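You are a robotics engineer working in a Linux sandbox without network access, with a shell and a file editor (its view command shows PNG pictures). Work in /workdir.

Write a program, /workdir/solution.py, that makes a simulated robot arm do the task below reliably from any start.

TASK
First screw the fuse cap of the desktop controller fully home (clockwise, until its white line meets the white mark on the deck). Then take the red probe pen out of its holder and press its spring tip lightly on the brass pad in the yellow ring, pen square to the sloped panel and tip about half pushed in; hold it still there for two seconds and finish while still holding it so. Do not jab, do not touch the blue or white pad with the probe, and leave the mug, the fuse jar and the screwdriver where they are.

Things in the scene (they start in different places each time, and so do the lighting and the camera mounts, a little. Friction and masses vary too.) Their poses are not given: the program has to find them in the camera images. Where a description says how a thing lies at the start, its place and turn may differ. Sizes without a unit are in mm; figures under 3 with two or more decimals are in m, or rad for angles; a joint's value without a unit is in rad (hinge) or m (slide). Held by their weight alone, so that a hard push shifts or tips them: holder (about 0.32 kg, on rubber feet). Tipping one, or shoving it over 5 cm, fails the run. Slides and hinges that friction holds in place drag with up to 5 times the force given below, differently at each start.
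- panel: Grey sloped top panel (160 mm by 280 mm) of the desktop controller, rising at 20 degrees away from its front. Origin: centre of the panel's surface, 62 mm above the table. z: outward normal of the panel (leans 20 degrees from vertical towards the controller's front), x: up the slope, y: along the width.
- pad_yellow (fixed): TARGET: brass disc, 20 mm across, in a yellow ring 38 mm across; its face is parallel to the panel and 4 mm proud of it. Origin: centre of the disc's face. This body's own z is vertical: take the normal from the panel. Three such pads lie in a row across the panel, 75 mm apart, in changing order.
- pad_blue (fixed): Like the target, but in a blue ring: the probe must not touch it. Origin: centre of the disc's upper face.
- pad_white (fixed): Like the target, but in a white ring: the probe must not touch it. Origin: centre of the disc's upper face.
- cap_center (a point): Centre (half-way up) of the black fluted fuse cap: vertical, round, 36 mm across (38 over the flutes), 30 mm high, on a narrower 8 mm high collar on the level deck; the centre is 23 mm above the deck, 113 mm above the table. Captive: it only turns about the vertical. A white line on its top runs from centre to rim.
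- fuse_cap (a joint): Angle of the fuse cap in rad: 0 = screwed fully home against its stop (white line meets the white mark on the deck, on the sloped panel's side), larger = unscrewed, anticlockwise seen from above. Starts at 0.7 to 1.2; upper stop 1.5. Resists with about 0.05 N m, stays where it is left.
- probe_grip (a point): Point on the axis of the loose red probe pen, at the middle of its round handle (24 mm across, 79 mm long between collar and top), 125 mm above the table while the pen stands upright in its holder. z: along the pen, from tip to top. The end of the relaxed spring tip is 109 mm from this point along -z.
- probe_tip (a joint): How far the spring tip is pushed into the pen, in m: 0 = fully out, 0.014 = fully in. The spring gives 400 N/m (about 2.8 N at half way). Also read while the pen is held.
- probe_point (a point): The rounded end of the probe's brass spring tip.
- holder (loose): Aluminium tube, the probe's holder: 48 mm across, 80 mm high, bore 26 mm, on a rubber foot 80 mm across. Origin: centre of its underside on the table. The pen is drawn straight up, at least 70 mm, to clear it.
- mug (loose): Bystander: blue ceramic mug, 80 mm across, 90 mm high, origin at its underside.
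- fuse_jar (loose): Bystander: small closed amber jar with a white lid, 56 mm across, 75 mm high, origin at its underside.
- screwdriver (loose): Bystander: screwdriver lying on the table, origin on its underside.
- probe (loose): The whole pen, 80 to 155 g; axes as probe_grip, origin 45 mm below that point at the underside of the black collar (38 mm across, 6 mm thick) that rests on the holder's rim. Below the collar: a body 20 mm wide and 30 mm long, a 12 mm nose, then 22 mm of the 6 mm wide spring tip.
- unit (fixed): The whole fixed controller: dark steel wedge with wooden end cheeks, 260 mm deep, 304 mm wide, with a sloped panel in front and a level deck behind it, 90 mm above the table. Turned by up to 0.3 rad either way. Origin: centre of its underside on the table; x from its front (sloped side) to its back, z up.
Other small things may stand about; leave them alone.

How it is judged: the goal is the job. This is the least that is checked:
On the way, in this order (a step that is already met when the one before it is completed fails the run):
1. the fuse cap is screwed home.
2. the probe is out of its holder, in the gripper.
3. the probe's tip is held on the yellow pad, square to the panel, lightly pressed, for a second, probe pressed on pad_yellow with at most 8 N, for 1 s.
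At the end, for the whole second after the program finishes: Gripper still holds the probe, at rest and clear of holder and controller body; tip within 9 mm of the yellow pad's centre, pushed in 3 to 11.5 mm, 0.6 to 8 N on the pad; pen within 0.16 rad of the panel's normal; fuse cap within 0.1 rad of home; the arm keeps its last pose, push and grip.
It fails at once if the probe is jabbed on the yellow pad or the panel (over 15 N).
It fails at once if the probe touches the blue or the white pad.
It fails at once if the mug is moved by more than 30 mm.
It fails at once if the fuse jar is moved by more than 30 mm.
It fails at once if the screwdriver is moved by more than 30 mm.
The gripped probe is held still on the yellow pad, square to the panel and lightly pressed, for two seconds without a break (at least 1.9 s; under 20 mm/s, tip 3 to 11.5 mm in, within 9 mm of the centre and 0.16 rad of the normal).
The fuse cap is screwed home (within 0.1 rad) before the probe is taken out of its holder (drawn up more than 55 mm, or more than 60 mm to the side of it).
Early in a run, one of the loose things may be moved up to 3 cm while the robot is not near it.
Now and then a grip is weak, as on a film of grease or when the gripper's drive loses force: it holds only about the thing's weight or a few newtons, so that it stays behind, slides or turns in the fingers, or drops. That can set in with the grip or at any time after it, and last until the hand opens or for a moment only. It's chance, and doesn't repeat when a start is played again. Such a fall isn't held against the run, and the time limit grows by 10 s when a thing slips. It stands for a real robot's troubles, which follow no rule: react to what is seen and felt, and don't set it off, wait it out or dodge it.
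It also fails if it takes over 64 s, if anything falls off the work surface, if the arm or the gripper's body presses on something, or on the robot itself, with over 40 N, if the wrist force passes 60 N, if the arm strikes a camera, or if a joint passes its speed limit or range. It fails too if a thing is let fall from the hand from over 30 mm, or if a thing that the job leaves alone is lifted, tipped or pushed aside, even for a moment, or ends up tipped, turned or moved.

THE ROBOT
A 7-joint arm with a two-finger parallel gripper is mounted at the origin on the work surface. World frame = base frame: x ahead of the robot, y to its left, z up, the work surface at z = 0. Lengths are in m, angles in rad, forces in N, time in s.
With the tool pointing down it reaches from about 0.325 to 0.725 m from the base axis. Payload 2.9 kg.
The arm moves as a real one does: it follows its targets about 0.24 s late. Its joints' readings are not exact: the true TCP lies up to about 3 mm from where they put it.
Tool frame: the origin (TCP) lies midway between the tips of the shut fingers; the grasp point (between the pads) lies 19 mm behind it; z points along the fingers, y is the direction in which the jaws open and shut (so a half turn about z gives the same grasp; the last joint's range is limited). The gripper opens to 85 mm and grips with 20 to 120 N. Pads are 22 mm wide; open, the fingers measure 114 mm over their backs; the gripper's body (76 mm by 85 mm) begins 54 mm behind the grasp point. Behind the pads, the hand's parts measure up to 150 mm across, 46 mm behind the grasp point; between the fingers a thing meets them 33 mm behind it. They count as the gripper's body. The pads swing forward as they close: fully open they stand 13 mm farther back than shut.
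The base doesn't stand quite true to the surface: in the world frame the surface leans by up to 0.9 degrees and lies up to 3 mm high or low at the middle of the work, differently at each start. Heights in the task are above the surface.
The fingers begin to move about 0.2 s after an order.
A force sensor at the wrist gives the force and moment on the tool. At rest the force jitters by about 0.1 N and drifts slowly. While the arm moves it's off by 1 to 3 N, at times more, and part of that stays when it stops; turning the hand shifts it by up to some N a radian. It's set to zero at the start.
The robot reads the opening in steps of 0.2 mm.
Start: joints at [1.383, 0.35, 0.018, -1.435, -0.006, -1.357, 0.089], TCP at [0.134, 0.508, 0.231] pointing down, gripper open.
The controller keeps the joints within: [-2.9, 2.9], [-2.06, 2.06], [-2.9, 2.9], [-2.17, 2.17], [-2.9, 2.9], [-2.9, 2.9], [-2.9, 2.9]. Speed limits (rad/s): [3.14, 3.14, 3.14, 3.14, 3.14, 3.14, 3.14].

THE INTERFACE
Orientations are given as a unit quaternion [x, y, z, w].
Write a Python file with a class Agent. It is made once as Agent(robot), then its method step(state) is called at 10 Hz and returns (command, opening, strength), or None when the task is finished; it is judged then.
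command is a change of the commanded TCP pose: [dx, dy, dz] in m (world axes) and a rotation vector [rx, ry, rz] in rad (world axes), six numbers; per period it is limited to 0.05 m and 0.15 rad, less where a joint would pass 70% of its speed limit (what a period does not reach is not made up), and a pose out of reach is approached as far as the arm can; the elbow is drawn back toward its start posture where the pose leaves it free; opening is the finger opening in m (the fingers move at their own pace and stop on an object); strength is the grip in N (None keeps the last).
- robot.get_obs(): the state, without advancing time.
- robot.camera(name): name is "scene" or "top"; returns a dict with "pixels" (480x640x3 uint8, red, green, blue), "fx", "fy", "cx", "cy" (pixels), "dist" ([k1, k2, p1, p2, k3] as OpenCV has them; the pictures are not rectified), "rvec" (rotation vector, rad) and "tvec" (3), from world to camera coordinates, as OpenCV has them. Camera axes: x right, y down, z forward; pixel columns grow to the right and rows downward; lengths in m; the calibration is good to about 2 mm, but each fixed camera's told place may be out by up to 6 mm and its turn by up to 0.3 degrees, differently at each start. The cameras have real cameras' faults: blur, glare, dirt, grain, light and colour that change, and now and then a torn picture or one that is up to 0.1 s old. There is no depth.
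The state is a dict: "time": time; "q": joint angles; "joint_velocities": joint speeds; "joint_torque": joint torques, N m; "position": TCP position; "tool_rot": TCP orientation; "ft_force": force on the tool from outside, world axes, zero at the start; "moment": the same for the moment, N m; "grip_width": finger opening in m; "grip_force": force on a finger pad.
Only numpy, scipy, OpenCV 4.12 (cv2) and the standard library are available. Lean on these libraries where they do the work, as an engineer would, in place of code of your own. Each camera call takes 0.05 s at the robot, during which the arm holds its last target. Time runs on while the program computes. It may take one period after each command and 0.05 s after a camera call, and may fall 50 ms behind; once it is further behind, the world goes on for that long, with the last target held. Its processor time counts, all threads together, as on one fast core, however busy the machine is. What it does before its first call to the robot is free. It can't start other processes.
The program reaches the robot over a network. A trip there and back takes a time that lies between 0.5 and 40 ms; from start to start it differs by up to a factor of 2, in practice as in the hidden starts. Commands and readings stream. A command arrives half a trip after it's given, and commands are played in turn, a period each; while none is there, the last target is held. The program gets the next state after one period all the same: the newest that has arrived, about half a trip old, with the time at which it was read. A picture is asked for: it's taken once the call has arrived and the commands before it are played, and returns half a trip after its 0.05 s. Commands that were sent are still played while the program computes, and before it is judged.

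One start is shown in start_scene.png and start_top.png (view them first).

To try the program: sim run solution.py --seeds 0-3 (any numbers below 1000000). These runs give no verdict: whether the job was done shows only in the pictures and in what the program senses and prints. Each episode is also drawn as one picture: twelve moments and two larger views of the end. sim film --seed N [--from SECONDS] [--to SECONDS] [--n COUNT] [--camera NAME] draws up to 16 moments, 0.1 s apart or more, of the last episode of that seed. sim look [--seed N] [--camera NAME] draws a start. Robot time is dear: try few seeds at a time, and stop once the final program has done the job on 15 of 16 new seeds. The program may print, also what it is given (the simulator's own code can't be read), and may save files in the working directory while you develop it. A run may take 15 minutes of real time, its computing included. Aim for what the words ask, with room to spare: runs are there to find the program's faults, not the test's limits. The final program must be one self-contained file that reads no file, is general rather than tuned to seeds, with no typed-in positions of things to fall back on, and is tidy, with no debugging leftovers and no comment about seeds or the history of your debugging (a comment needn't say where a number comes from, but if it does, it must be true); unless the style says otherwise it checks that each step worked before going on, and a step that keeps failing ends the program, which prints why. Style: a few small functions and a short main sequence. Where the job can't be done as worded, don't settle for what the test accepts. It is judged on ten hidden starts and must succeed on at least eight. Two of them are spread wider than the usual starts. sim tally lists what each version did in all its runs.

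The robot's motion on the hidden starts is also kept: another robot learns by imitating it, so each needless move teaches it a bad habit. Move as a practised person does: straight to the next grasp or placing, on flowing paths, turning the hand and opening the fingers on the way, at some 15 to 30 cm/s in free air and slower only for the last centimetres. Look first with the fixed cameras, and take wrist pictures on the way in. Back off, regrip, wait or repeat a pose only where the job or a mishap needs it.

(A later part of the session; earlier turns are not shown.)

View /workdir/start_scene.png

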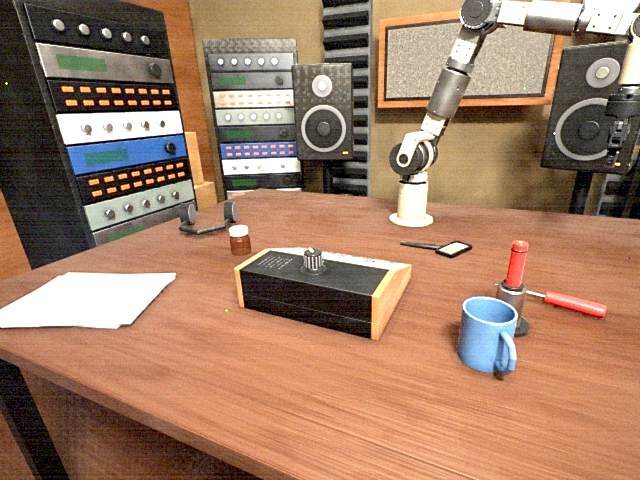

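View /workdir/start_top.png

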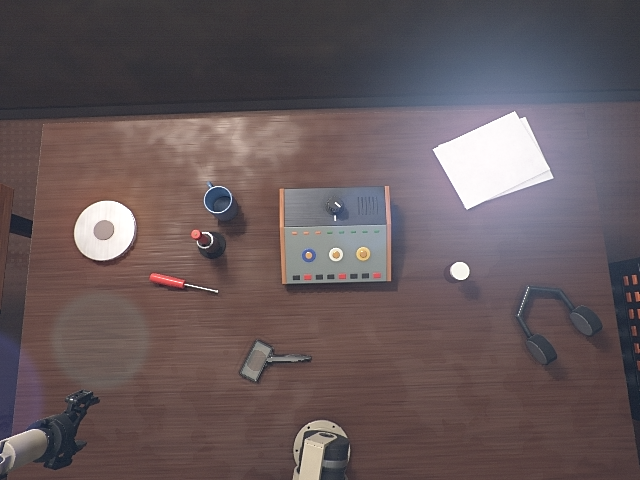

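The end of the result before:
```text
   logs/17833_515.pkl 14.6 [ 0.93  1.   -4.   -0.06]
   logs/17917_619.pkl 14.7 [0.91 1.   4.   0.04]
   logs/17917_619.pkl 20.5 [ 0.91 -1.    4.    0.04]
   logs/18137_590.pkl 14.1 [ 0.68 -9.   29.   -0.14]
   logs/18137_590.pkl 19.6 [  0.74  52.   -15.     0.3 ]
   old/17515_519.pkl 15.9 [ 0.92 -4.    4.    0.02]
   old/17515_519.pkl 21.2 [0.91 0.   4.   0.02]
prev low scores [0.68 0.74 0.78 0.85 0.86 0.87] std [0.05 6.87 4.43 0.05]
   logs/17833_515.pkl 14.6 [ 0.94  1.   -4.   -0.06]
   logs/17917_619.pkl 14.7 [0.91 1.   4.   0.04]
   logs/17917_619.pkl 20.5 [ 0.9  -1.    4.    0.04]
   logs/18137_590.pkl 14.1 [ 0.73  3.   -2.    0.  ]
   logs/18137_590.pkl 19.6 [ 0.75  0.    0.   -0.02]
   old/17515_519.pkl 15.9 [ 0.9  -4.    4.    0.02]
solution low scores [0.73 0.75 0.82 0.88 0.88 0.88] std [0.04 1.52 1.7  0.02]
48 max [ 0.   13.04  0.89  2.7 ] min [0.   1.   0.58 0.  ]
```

```bash
cd /workdir; mv logs/* old/; cat solution.py hook.py > dev.py; cat solution.py hook.py emC.py > devC.py; F="grep -v -e drawn -e sight.True -e yellow_pad -e printed -e standing -e slant.0.0.t -e find_unit -e fit_pen -e ^....0.0"; (sim run dev.py --seeds 314; sim run devC.py --seeds 14) | $F | cut -c1-130; python3 chk.py 2; cp pics/z.png pics/z2.png;  sim run dev.py --seeds 400-407 | $F | cut -c1-130; python3 chk.py 8
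```

View /workdir/pics/z2.png

View /workdir/pics/z.png

```text
seed 314: ran (21.13 s, 0.05 s of it while the program computed)
  peaks (forces smoothed over 0.04 s; joint_speed as a share of its limit): {'wrist_N': 26.04, 'joint_speed': 0.31}
    7.9 cap_axis_offset [0.0022 0.0014 0.    ] cpu 0.00
    10.7 cap_angle (np.float64(-0.02000000000000013), 0.8905048966407776) cpu 0.07
    holding the tip on the yellow pad with 2.8 N
    logs/18280_590.pkl F [-0.1043 -0.092   2.0539] qmax [1.38 0.83 0.26 1.92 0.11 1.45 2.13]
1 run
seed 14: ran (24.29 s, 0.16 s of it while the program computed)
  peaks (forces smoothed over 0.04 s; joint_speed as a share of its limit): {'wrist_N': 27.21, 'joint_speed': 0.33}
    7.8 cap_axis_offset [ 0.0013 -0.0027  0.    ] cpu 0.00
    10.6 cap_angle (np.float64(-0.02000000000000013), 0.6902717351913452) cpu 0.04
    the pen turned in the fingers: lining it up again
    holding the tip on the yellow pad with 2.6 N
    logs/18348_632.pkl F [-0.229  -0.0712  1.8657] qmax [1.38 0.89 0.17 1.91 0.2  1.52 2.14]
1 run
logs/18280_590.pkl hold F 2.4..2.7 depth 6.6 tilt 0.355 vmax 1 minsq 59 Mz 1.59
logs/18348_632.pkl hold F 2.5..2.8 depth 6.8 tilt 0.400 vmax 2 minsq 59 Mz 1.80
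seed 400: ran (21.29 s, 0.11 s of it while the program computed)
  peaks (forces smoothed over 0.04 s; joint_speed as a share of its limit): {'wrist_N': 16.88, 'joint_speed': 0.3}
    7.4 cap_axis_offset [-0.0047  0.003   0.    ] cpu 0.00
    10.6 cap_angle (np.float64(0.05999999999999983), 0.471152663230896) cpu 0.04
    holding the tip on the yellow pad with 2.6 N
    logs/18413_593.pkl F [-0.9842  0.1084  1.7059] qmax [1.38 0.86 0.3  1.82 0.19 1.5  2.1 ]
seed 401: ran (20.12 s, 0.13 s of it while the program computed)
  peaks (forces smoothed over 0.04 s; joint_speed as a share of its limit): {'wrist_N': 22.52, 'joint_speed': 0.36}
    7.2 cap_axis_offset [0.0008 0.0015 0.    ] cpu 0.00
    9.7 cap_angle (np.float64(0.01999999999999985), 0.873806357383728) cpu 0.04
    holding the tip on the yellow pad with 2.7 N
    logs/18412_549.pkl F [-1.0008 -0.6918  0.9686] qmax [1.38 0.7  0.24 2.03 0.17 1.46 2.23]
seed 402: ran (19.68 s, 0.18 s of it while the program computed)
  peaks (forces smoothed over 0.04 s; joint_speed as a share of its limit): {'wrist_N': 20.82, 'joint_speed': 0.63}
    7.0 cap_axis_offset [ 0.0051 -0.0014  0.    ] cpu 0.00
    9.6 cap_angle (np.float64(-0.02000000000000013), 0.7971343398094177) cpu 0.04
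    holding the tip on the yellow pad with 2.7 N
    logs/18410_477.pkl F [-0.9306 -0.5634  1.595 ] qmax [1.38 0.67 0.38 2.17 0.26 1.48 1.9 ]
seed 403: ran (20.4 s, 0.12 s of it while the program computed)
  peaks (forces smoothed over 0.04 s; joint_speed as a share of its limit): {'wrist_N': 21.44, 'joint_speed': 0.38}
    7.5 cap_axis_offset [0.0001 0.0057 0.    ] cpu 0.00
    10.2 cap_angle (np.float64(0.05999999999999983), 0.8157603740692139) cpu 0.06
    holding the tip on the yellow pad with 2.6 N
    logs/18411_576.pkl F [-1.6785 -0.4214  1.032 ] qmax [1.39 0.75 0.19 1.93 0.19 1.41 2.1 ]
seed 404: ran (20.24 s, 0.05 s of it while the program computed)
  peaks (forces smoothed over 0.04 s; joint_speed as a share of its limit): {'wrist_N': 23.94, 'joint_speed': 0.35}
    7.1 cap_axis_offset [ 0.0022 -0.0015  0.    ] cpu 0.00
    10.0 cap_angle (np.float64(-0.02000000000000013), 0.8823830485343933) cpu 0.07
    holding the tip on the yellow pad with 2.3 N
    logs/18497_536.pkl F [-0.7929 -0.2353  0.9196] qmax [1.38 0.68 0.36 1.95 0.22 1.36 2.06]
seed 405: ran (20.87 s, 0.11 s of it while the program computed)
  peaks (forces smoothed over 0.04 s; joint_speed as a share of its limit): {'wrist_N': 11.25, 'joint_speed': 0.31}
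    7.4 cap_axis_offset [0.0012 0.0093 0.    ] cpu 0.00
    10.4 cap_angle (np.float64(-0.02000000000000013), 0.8779754042625427) cpu 0.07
    holding the tip on the yellow pad with 2.6 N
    logs/18502_635.pkl F [-1.2988 -0.3336  1.1588] qmax [1.38 0.92 0.2  1.81 0.2  1.54 2.23]
seed 406: ran (20.57 s, 0.08 s of it while the program computed)
  peaks (forces smoothed over 0.04 s; joint_speed as a share of its limit): {'wrist_N': 16.23, 'joint_speed': 0.35}
    7.1 cap_axis_offset [0.0023 0.0026 0.    ] cpu 0.00
    9.9 cap_angle (np.float64(-0.06000000000000011), 0.8319124579429626) cpu 0.07
    holding the tip on the yellow pad with 2.6 N
    logs/18497_479.pkl F [-0.9396  0.2414  0.985 ] qmax [1.39 0.6  0.36 2.07 0.19 1.43 2.19]
seed 407: ran (19.56 s, 0.08 s of it while the program computed)
  peaks (forces smoothed over 0.04 s; joint_speed as a share of its limit): {'wrist_N': 18.04, 'joint_speed': 0.34}
    7.1 cap_axis_offset [-0.0057  0.0039  0.    ] cpu 0.00
    9.8 cap_angle (np.float64(-0.02000000000000013), 0.8244668841362) cpu 0.05
    holding the tip on the yellow pad with 2.7 N
    logs/18497_557.pkl F [-0.0588  0.0967  2.4786] qmax [1.38 0.7  0.21 2.05 0.1  1.48 1.95]
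8 run
logs/18410_477.pkl hold F 2.5..2.8 depth 6.8 tilt 0.350 vmax 4 minsq 59 Mz 1.66
logs/18411_576.pkl hold F 2.7..3.1 depth 7.4 tilt 0.350 vmax 3 minsq 59 Mz 1.69
logs/18412_549.pkl hold F 2.2..2.5 depth 5.8 tilt 0.355 vmax 1 minsq 59 Mz 1.30
logs/18413_593.pkl hold F 2.5..3.2 depth 6.6 tilt 0.351 vmax 3 minsq 59 Mz 1.70
logs/18497_479.pkl hold F 2.4..2.6 depth 6.2 tilt 0.355 vmax 2 minsq 59 Mz 1.59
logs/18497_557.pkl hold F 2.5..3.0 depth 7.0 tilt 0.354 vmax 1 minsq 20 Mz 1.26
logs/18497_536.pkl hold F 2.4..3.2 depth 24.6 tilt 0.351 vmax 3 minsq 59 Mz 1.73
logs/18502_635.pkl hold F 2.6..3.0 depth 7.3 tilt 0.349 vmax 3 minsq 59 Mz 1.34
```

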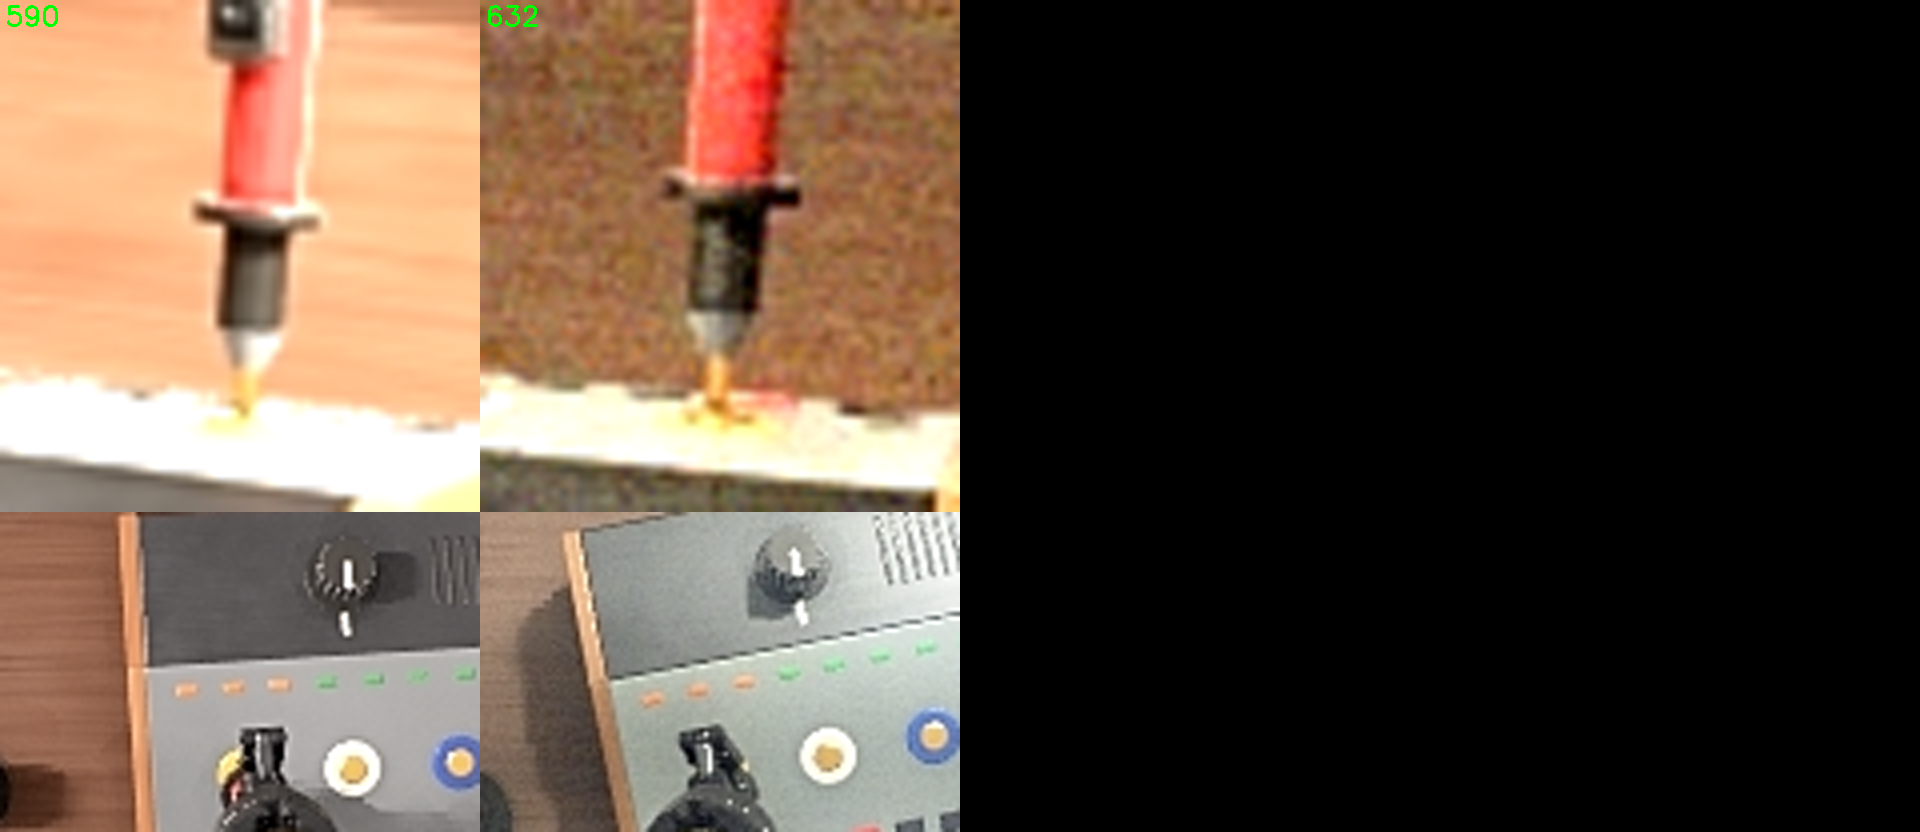

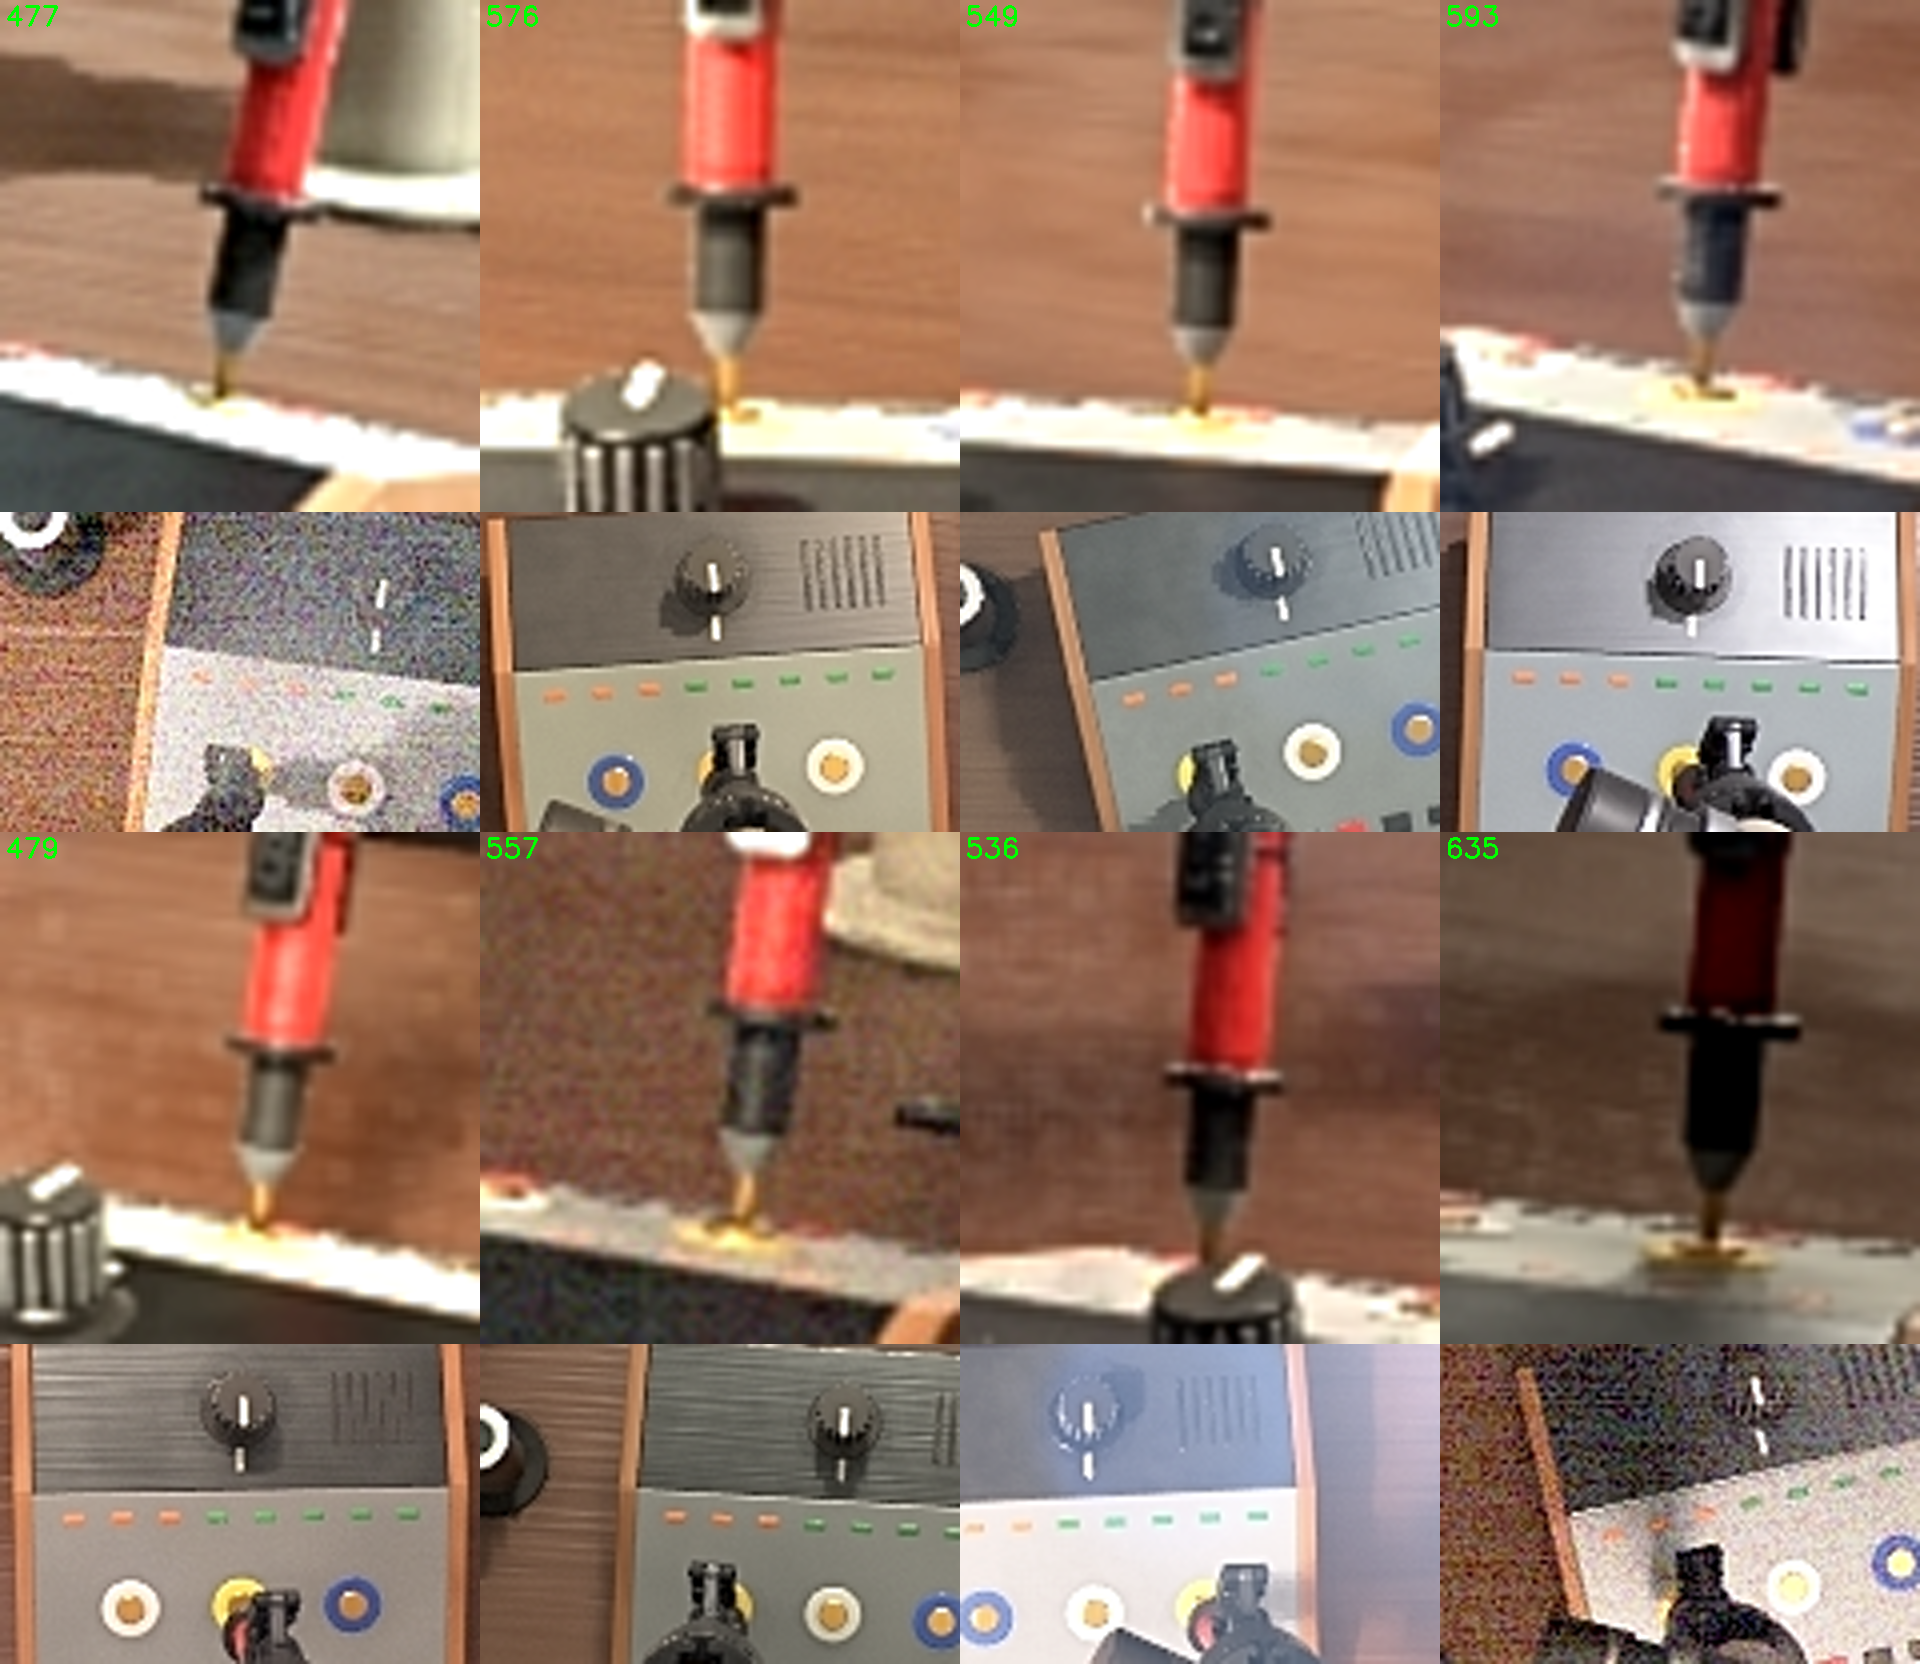

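```bash
cd /workdir; python3 - <<'E'
import pickle,numpy as np
from scipy.spatial.transform import Rotation as Rot
for f in('18497_536','18410_477'):
    L,_=pickle.load(open('logs/%s.pkl'%f,'rb'))
    P=[l for l in L if 'press' in l['tag']];n=-Rot.from_quat(L[-1]['tool_rot']).apply([0,0,1]);print(' '.join('%.0f:%.1f'%((l['position']-P[-1]['position'])@n*1e3,l['ft_force']@n) for l in P));print(L[-1]['q'],L[-1]['position'])
E
F="grep -v -e sight.True -e yellow_pad -e printed -e standing -e slant.0.0.t -e find_unit -e fit_pen -e ^....0.0"; sim run dev.py --seeds 408-415 | $F | cut -c1-130; python3 chk.py 8
```

View /workdir/pics/z.png

```text
47:-1.4 46:-1.2 44:-0.8 40:-0.5 34:-1.2 28:-1.4 21:-1.3 17:-1.2 14:-1.6 12:-1.7 11:-1.5 10:-1.4 9:-1.4 8:-1.3 7:-1.6 6:-1.5 5:-1.0 3:-0.3 2:0.5 1:0.8 1:1.0 0:1.1 0:1.3 -0:1.3 -0:1.4 -0:1.5 -1:1.5 -1:1.5 -1:1.7 -1:1.6 -1:1.7 -1:1.3 -1:1.2 -0:1.1 -0:1.2 -0:1.0 -0:1.1 -0:1.1 -0:1.1 -0:1.1 -0:1.1 -0:1.2 -0:1.2 -0:1.1 0:1.1 0:1.1 -0:1.1 0:1.2
[-0.1515493   0.1261721  -0.17038826 -1.95092092  0.20446465 -0.74442503
 -2.05043193] [ 0.44986276 -0.1518412   0.16136289]
48:-1.2 47:-0.7 44:-0.9 40:-0.6 34:-1.3 27:-0.5 21:-1.1 17:-0.7 14:-1.1 12:-1.0 11:-0.9 10:-0.9 10:-0.8 9:-0.6 8:-0.5 7:-0.9 6:-0.5 5:-0.1 3:0.5 3:0.6 2:1.1 1:1.2 1:1.4 1:1.4 1:1.5 1:1.6 1:1.6 0:1.7 0:1.8 0:1.8 0:1.8 0:1.7 0:1.9 0:1.8 0:1.8 0:1.8 0:1.8 0:1.8 0:1.8 -0:1.8 -0:1.8 0:1.7 -0:1.8 -0:1.7 0:1.8 -0:1.8 0:1.9 -0:1.8 -0:1.8 -0:1.7 0:1.8
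[ 0.72503437 -0.0379645  -0.38151282 -2.16822916 -0.24907449 -0.70507001
 -0.95259101] [0.40001634 0.04099537 0.16158807]
seed 408: ran (21.57 s, 0.08 s of it while the program computed)
  peaks (forces smoothed over 0.04 s; joint_speed as a share of its limit): {'wrist_N': 16.9, 'joint_speed': 0.3}
    7.7 cap_axis_offset [0.0009 0.007  0.    ] cpu 0.00
    10.6 cap_angle (np.float64(0.01999999999999985), 0.7306853532791138) cpu 0.07
    holding the tip on the yellow pad with 2.5 N
    logs/18623_494.pkl F [-1.0909  0.2322  2.1374] qmax [1.38 0.61 0.41 2.13 0.13 1.36 1.86]
seed 409: ran (24.12 s, 0.08 s of it while the program computed)
  peaks (forces smoothed over 0.04 s; joint_speed as a share of its limit): {'wrist_N': 23.3, 'joint_speed': 0.4}
    7.7 cap_axis_offset [0.0071 0.0032 0.    ] cpu 0.00
    11.4 cap_angle (np.float64(0.01999999999999985), 0.8855208158493042) cpu 0.06
    the grip on the pen is weak: gripping again
    holding the tip on the yellow pad with 2.4 N
    logs/18632_586.pkl F [-1.084  -0.131   0.7854] qmax [1.38 0.87 0.3  1.74 0.35 1.5  2.51]
seed 410: ran (21.45 s, 0.16 s of it while the program computed)
  peaks (forces smoothed over 0.04 s; joint_speed as a share of its limit): {'wrist_N': 19.69, 'joint_speed': 0.31}
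    7.4 cap_axis_offset [-0.0012 -0.006   0.    ] cpu 0.00
    10.2 cap_angle (np.float64(0.05999999999999983), 0.9391254782676697) cpu 0.04
    holding the tip on the yellow pad with 2.5 N
    logs/18632_553.pkl F [-1.0444  0.1058  1.1434] qmax [1.38 0.81 0.24 1.95 0.16 1.62 1.96]
seed 411: ran (21.85 s, 0.15 s of it while the program computed)
  peaks (forces smoothed over 0.04 s; joint_speed as a share of its limit): {'wrist_N': 30.62, 'joint_speed': 0.32}
    7.5 cap_axis_offset [ 0.0044 -0.0031  0.    ] cpu 0.00
    10.7 cap_angle (np.float64(-0.02000000000000013), 0.9003118872642517) cpu 0.05
    holding the tip on the yellow pad with 2.4 N
    logs/18628_599.pkl F [-0.9165 -0.5198  0.4658] qmax [1.38 0.84 0.23 1.79 0.24 1.6  2.19]
seed 412: ran (20.27 s, 0.17 s of it while the program computed)
  peaks (forces smoothed over 0.04 s; joint_speed as a share of its limit): {'wrist_N': 21.35, 'joint_speed': 0.43}
    7.7 cap_axis_offset [ 0.0037 -0.0031  0.    ] cpu 0.00
    10.2 cap_angle (np.float64(0.01999999999999985), 0.9281446933746338) cpu 0.04
    holding the tip on the yellow pad with 2.7 N
    logs/18695_501.pkl F [-0.0703 -0.0321  2.1947] qmax [1.39 0.65 0.34 2.13 0.17 1.38 1.93]
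seed 413: ran (20.06 s, 0.16 s of it while the program computed)
  peaks (forces smoothed over 0.04 s; joint_speed as a share of its limit): {'wrist_N': 23.4, 'joint_speed': 0.3}
    7.6 cap_axis_offset [-0.0068  0.0039  0.    ] cpu 0.00
    10.2 cap_angle (np.float64(-0.02000000000000013), 0.7817305326461792) cpu 0.07
    holding the tip on the yellow pad with 2.6 N
    logs/18700_506.pkl F [-0.8083 -0.0438  1.9754] qmax [1.38 0.64 0.35 2.14 0.18 1.37 1.94]
seed 414: ran (20.48 s, 0.1 s of it while the program computed)
  peaks (forces smoothed over 0.04 s; joint_speed as a share of its limit): {'wrist_N': 20.59, 'joint_speed': 0.3}
    7.4 cap_axis_offset [-0.0041  0.0023  0.    ] cpu 0.00
    10.5 cap_angle (np.float64(0.01999999999999985), 0.8837567567825317) cpu 0.07
    holding the tip on the yellow pad with 2.9 N
    logs/18700_616.pkl F [-0.4688  0.3114  1.8116] qmax [1.38 0.85 0.22 1.89 0.08 1.49 2.01]
seed 415: ran (20.68 s)
  peaks (forces smoothed over 0.04 s; joint_speed as a share of its limit): {'wrist_N': 14.91, 'joint_speed': 0.33}
    7.4 cap_axis_offset [-0.003   0.0043  0.    ] cpu 0.00
    10.2 cap_angle (np.float64(-0.02000000000000013), 0.8651553392410278) cpu 0.05
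    holding the tip on the yellow pad with 2.8 N
    logs/18702_514.pkl F [-0.5098  0.1246  1.2224] qmax [1.38 0.65 0.3  2.03 0.19 1.41 2.15]
seed 408 drawn, picture: /workdir/pics/film_99_408.png
seed 409 drawn, picture: /workdir/pics/film_99_409.png
seed 410 drawn, picture: /workdir/pics/film_99_410.png
seed 411 drawn, picture: /workdir/pics/film_99_411.png
seed 412 drawn, picture: /workdir/pics/film_99_412.png
seed 413 drawn, picture: /workdir/pics/film_99_413.png
seed 414 drawn, picture: /workdir/pics/film_99_414.png
seed 415 drawn, picture: /workdir/pics/film_99_415.png
8 run
logs/18623_494.pkl hold F 2.7..2.8 depth 8.6 tilt 0.350 vmax 1 minsq 9 Mz 1.14
logs/18628_599.pkl hold F 2.4..3.0 depth 6.5 tilt 0.351 vmax 3 minsq 59 Mz 1.52
logs/18632_553.pkl hold F 2.1..2.7 depth 5.5 tilt 0.351 vmax 2 minsq 22 Mz 1.39
logs/18632_586.pkl hold F 2.1..3.1 depth 5.4 tilt 0.350 vmax 5 minsq 59 Mz 1.81
logs/18695_501.pkl hold F 2.1..2.4 depth 5.5 tilt 0.355 vmax 1 minsq 59 Mz 1.61
logs/18700_506.pkl hold F 2.4..2.6 depth 6.2 tilt 0.355 vmax 1 minsq 59 Mz 1.25
logs/18700_616.pkl hold F 2.6..3.0 depth 7.7 tilt 0.354 vmax 1 minsq 59 Mz 1.30
logs/18702_514.pkl hold F 2.2..2.7 depth 6.1 tilt 0.356 vmax 2 minsq 59 Mz 1.35
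```

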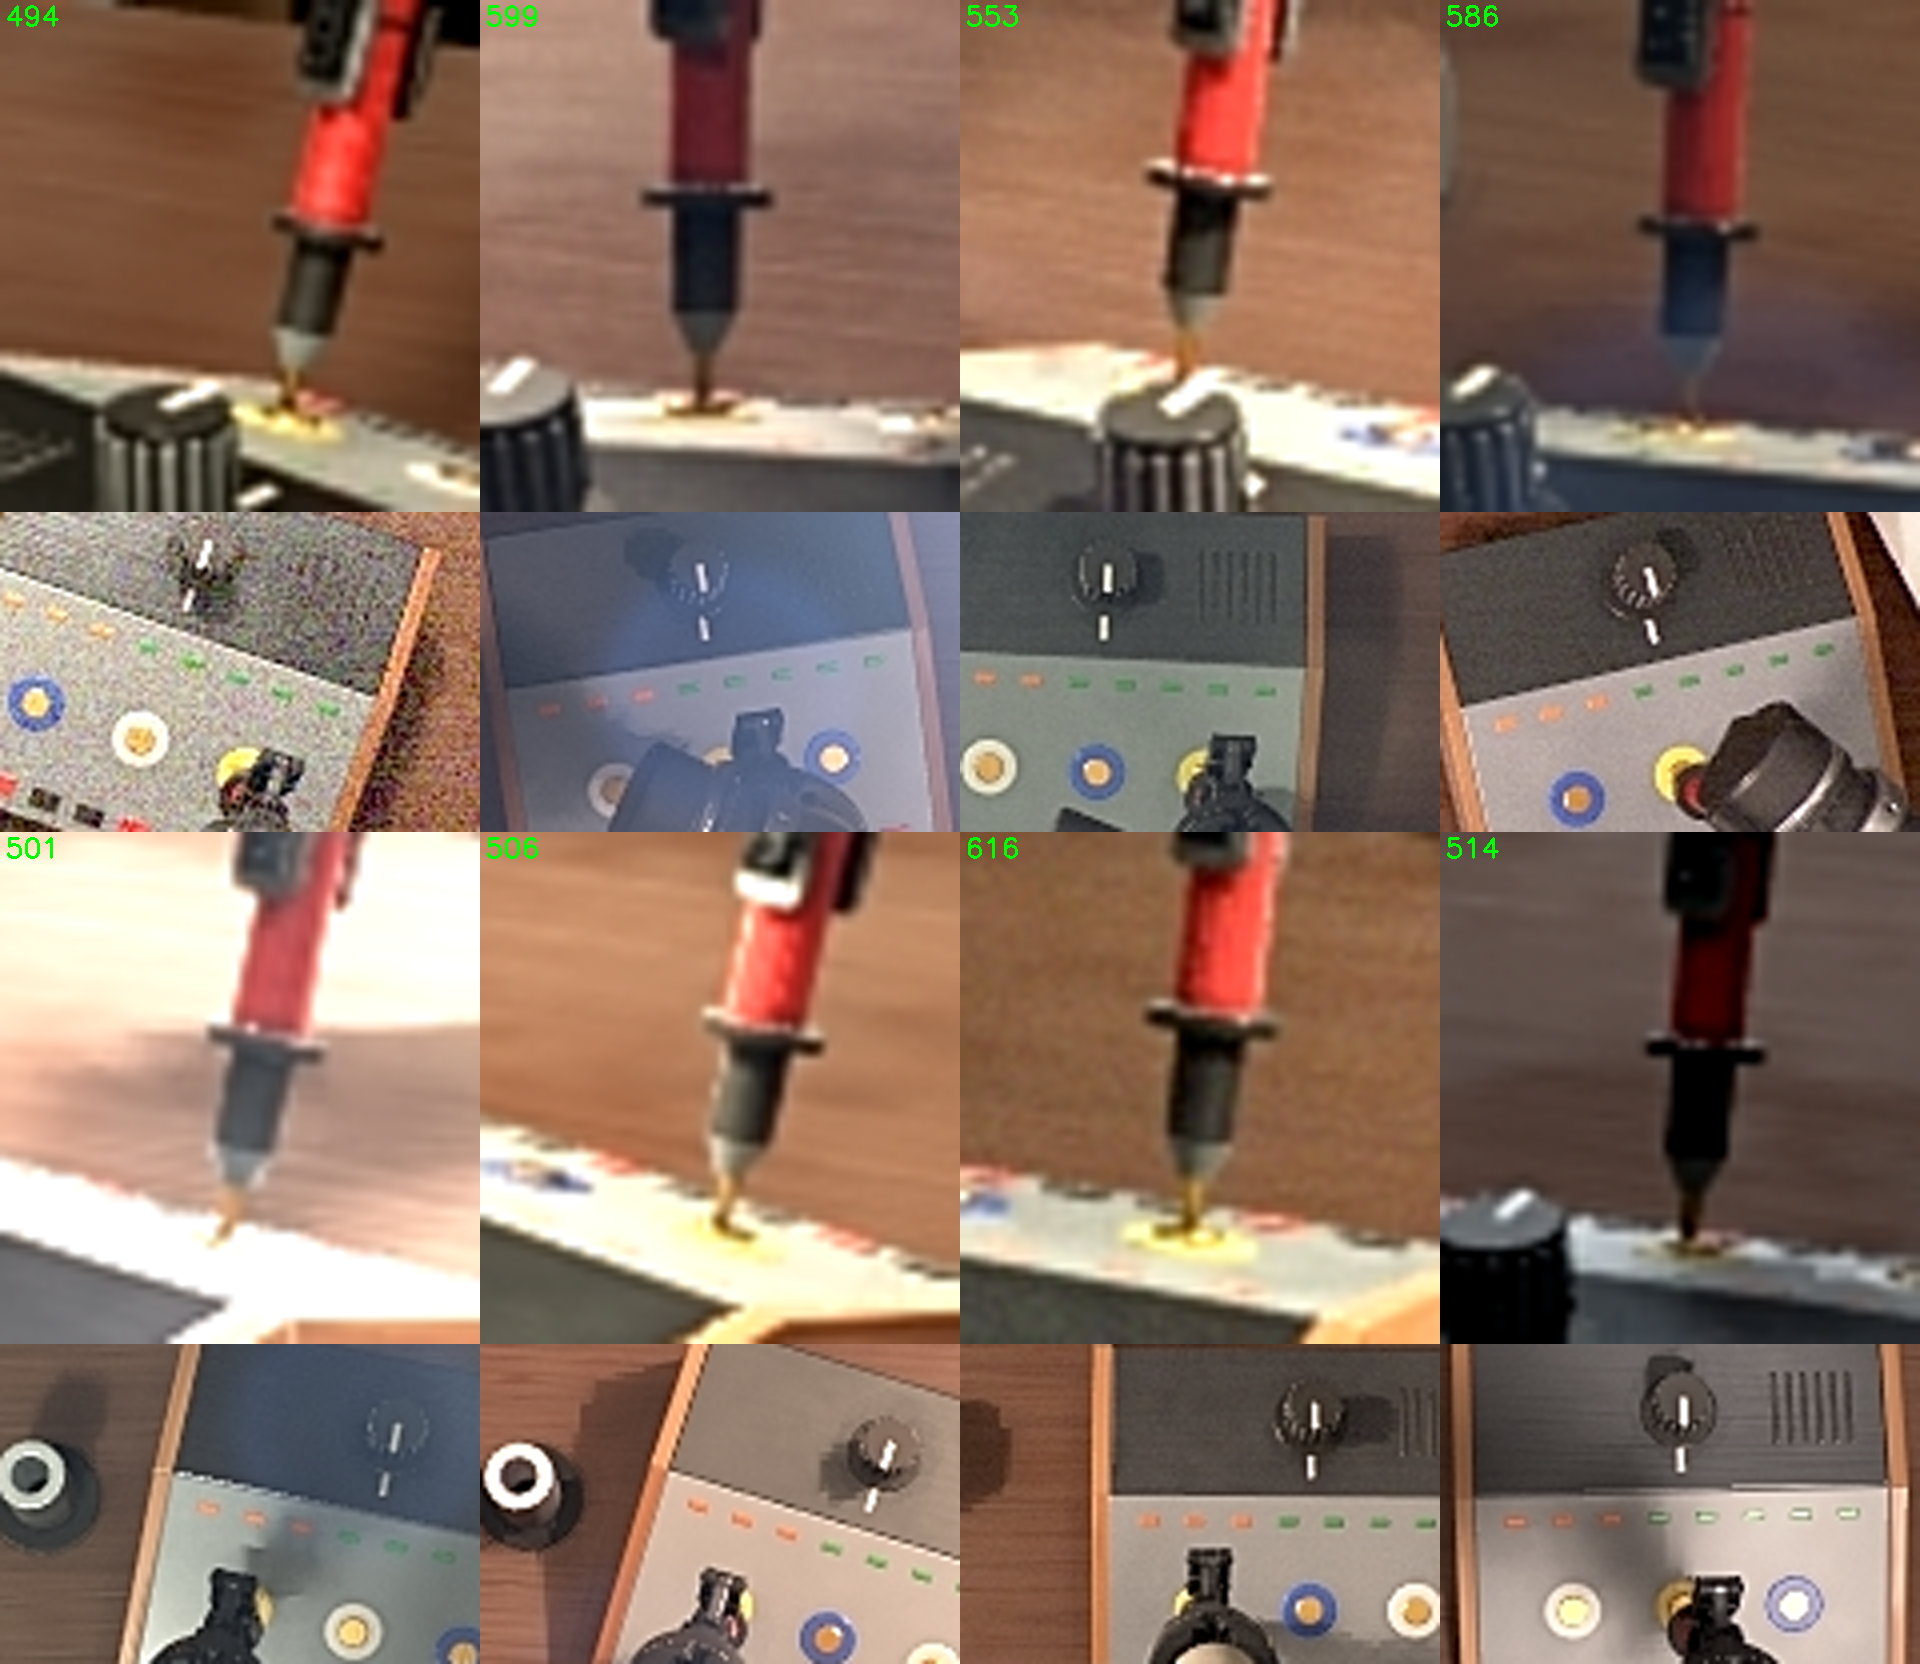

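```bash
cd /workdir; python3 - <<'E'
import pickle,glob,os,cv2,numpy as np
o=[]
for f in sorted(glob.glob('logs/*'),key=os.path.getmtime)[-16:]:
    L,(shots,calls)=pickle.load(open(f,'rb'));T=[cv2.GaussianBlur(c['pixels'],(0,0),.8).mean(-1)[110:380,110:530] for n,t,c,_ in shots if n=='top']
    a,b=[(x/x.mean()*110).clip(0,255).astype(np.uint8) for x in(T[0],T[-1])];im=np.dstack([b,b,a]);cv2.putText(im,f[-7:-4],(5,20),0,.7,(0,255,0),2);o.append(im)
    w=[(round(l['time'],1),l['tag'].split('/')[-1]) for p,l in zip(L,L[1:]) if p['grip_force']>40 and l['grip_force']<40 and l['op']==0 and l['grip_width']<.04]
    if w:print(f,w,'end',round(L[-1]['time'],1),round(L[-1]['grip_force']))
cv2.imwrite('pics/z.png',np.vstack([np.hstack(o[i:i+4]) for i in range(0,16,4)]))
E
sim run solution.py --seeds 416; awk 'length>120' solution.py; wc -l solution.py; grep -n -i -e seed -e pickle -e 'open(' solution.py; sed -n 1,45p solution.py; sim tally | tail -15
```

View /workdir/pics/z.png

```text
logs/18497_557.pkl [(10.8, 'move')] end 18.0 20
logs/18623_494.pkl [(15.9, 'press')] end 20.0 59
logs/18632_553.pkl [(12.2, 'move')] end 19.9 22
seed 416: ran (20.58 s, 0.11 s of it while the program computed)
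  peaks (forces smoothed over 0.04 s; joint_speed as a share of its limit): {'wrist_N': 16.75, 'joint_speed': 0.32}
  printed:
    holding the tip on the yellow pad with 2.6 N
seed 416 drawn, picture: /workdir/pics/film_100_416.png
1 run
661 solution.py
"""Screw the fuse cap home, then hold the probe pen lightly on the yellow pad.

The top camera finds the controller and the pen. Turning the cap shows where its axis really is,
which corrects the camera for the rest of the job. The scene camera watches the pen in the fingers,
and the wrist force sensor feels the cap's stop and the probe's spring.
"""
import cv2
import numpy as np
from scipy.optimize import minimize
from scipy.spatial.transform import Rotation as Rot

cv2.setNumThreads(1)

DT = 0.1
UP = np.array([0.0, 0.0, 1.0])

# Controller, in its own frame.
SLOPE = np.radians(20)
NORMAL = np.array([-np.sin(SLOPE), 0.0, np.cos(SLOPE)])
PANEL = np.array([-0.055, 0.0, 0.062])
PADS = np.array([PANEL + 0.004 * NORMAL + [0, y, 0] for y in (-0.075, 0.0, 0.075)])
CAP_TOP = np.array([0.075, 0.0, 0.128])

# Heights on the pen as it stands in its holder.
PEN_TIP, PEN_COLLAR, PEN_HANDLE, PEN_GRIP, PEN_TOP = 0.016, 0.080, 0.086, 0.143, 0.165

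# The arm: its wrist lies WRIST behind the TCP and can be no farther than REACH from the shoulder.
SHOULDER, WRIST, REACH = np.array([0.0, 0.0, 0.20]), 0.312, 0.81
WRIST_NEAR, WRIST_FAR = 0.288, 0.725            # its usable distances from the base axis at working height
START = np.array([0.134, 0.508, 0.231])         # TCP as commanded at the start
FINGER_PADS = np.array([0.0, 0.0, -0.019])      # grasp point in the tool frame

TRIES = 3
OPEN = 0.068            # finger opening on the way to the cap and the pen
LOST = 0.018            # opening below which the pen is no longer between the fingers
WEAK = 10.0             # N on a pad, below which a grip has failed
STOP_TORQUE = 0.5       # N m, twice the most that the cap's friction gives
SPRING = 400.0          # N/m
PRESS = 2.8             # N, tip half way in
HOVER = 0.040           # gap from tip to pad at which the pen is checked before pressing


class Failure(Exception):
    """A step of the job could not be done."""

versions 1-9: 35 runs
version 10, devD.py: 1 runs, on seeds 15; peak wrist force 22 N, highest fall 0 mm, largest shift of a thing to be left alone 0 mm
version 11, devA.py: 1 runs, on seeds 13; peak wrist force 24 N, highest fall 4 mm, largest shift of a thing to be left alone 0 mm
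version 12, devB.py: 1 runs, on seeds 16; peak wrist force 16 N, highest fall 0 mm, largest shift of a thing to be left alone 0 mm
version 13, devE.py: 1 runs, on seeds 17; peak wrist force 25 N, highest fall 34 mm, largest shift of a thing to be left alone 0 mm
version 14, devB.py: 1 runs, on seeds 18; peak wrist force 17 N, highest fall 121 mm, largest shift of a thing to be left alone 0 mm
version 15, dev.py: 8 runs, on seeds 100-107; peak wrist force 27 N, highest fall 0 mm, largest shift of a thing to be left alone 0 mm
version 16, dev.py: 16 runs, on seeds 200-215; peak wrist force 24 N, highest fall 0 mm, largest shift of a thing to be left alone 0 mm
version 17, solution.py: 1 runs, on seeds 213; peak wrist force 19 N, highest fall 0 mm, largest shift of a thing to be left alone 0 mm
version 18, dev.py: 16 runs, on seeds 300-315; peak wrist force 26 N, highest fall 0 mm, largest shift of a thing to be left alone 0 mm
version 19, dev.py: 17 runs, on seeds 314,400-415; peak wrist force 31 N, highest fall 0 mm, largest shift of a thing to be left alone 0 mm
version 20, devC.py: 1 runs, on seeds 14; peak wrist force 27 N, highest fall 0 mm, largest shift of a thing to be left alone 0 mm
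version 21, solution.py as it stands: 1 runs, on seeds 416; peak wrist force 17 N, highest fall 0 mm, largest shift of a thing to be left alone 0 mm
```

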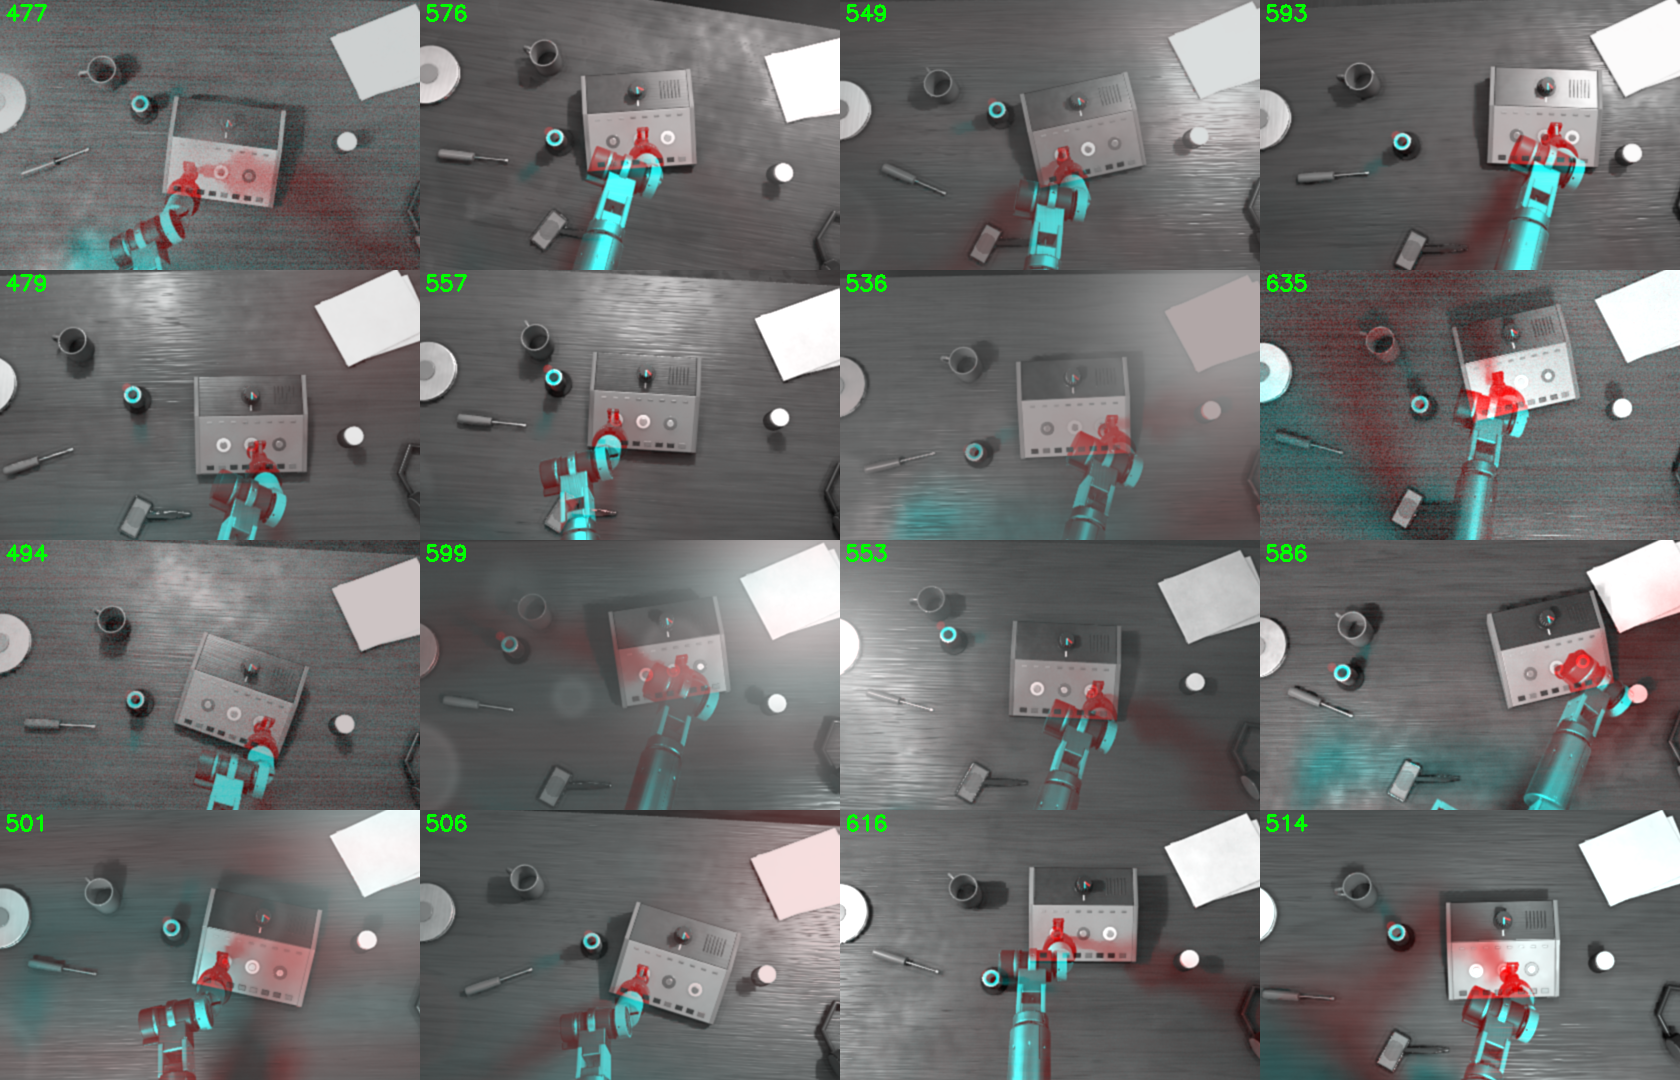

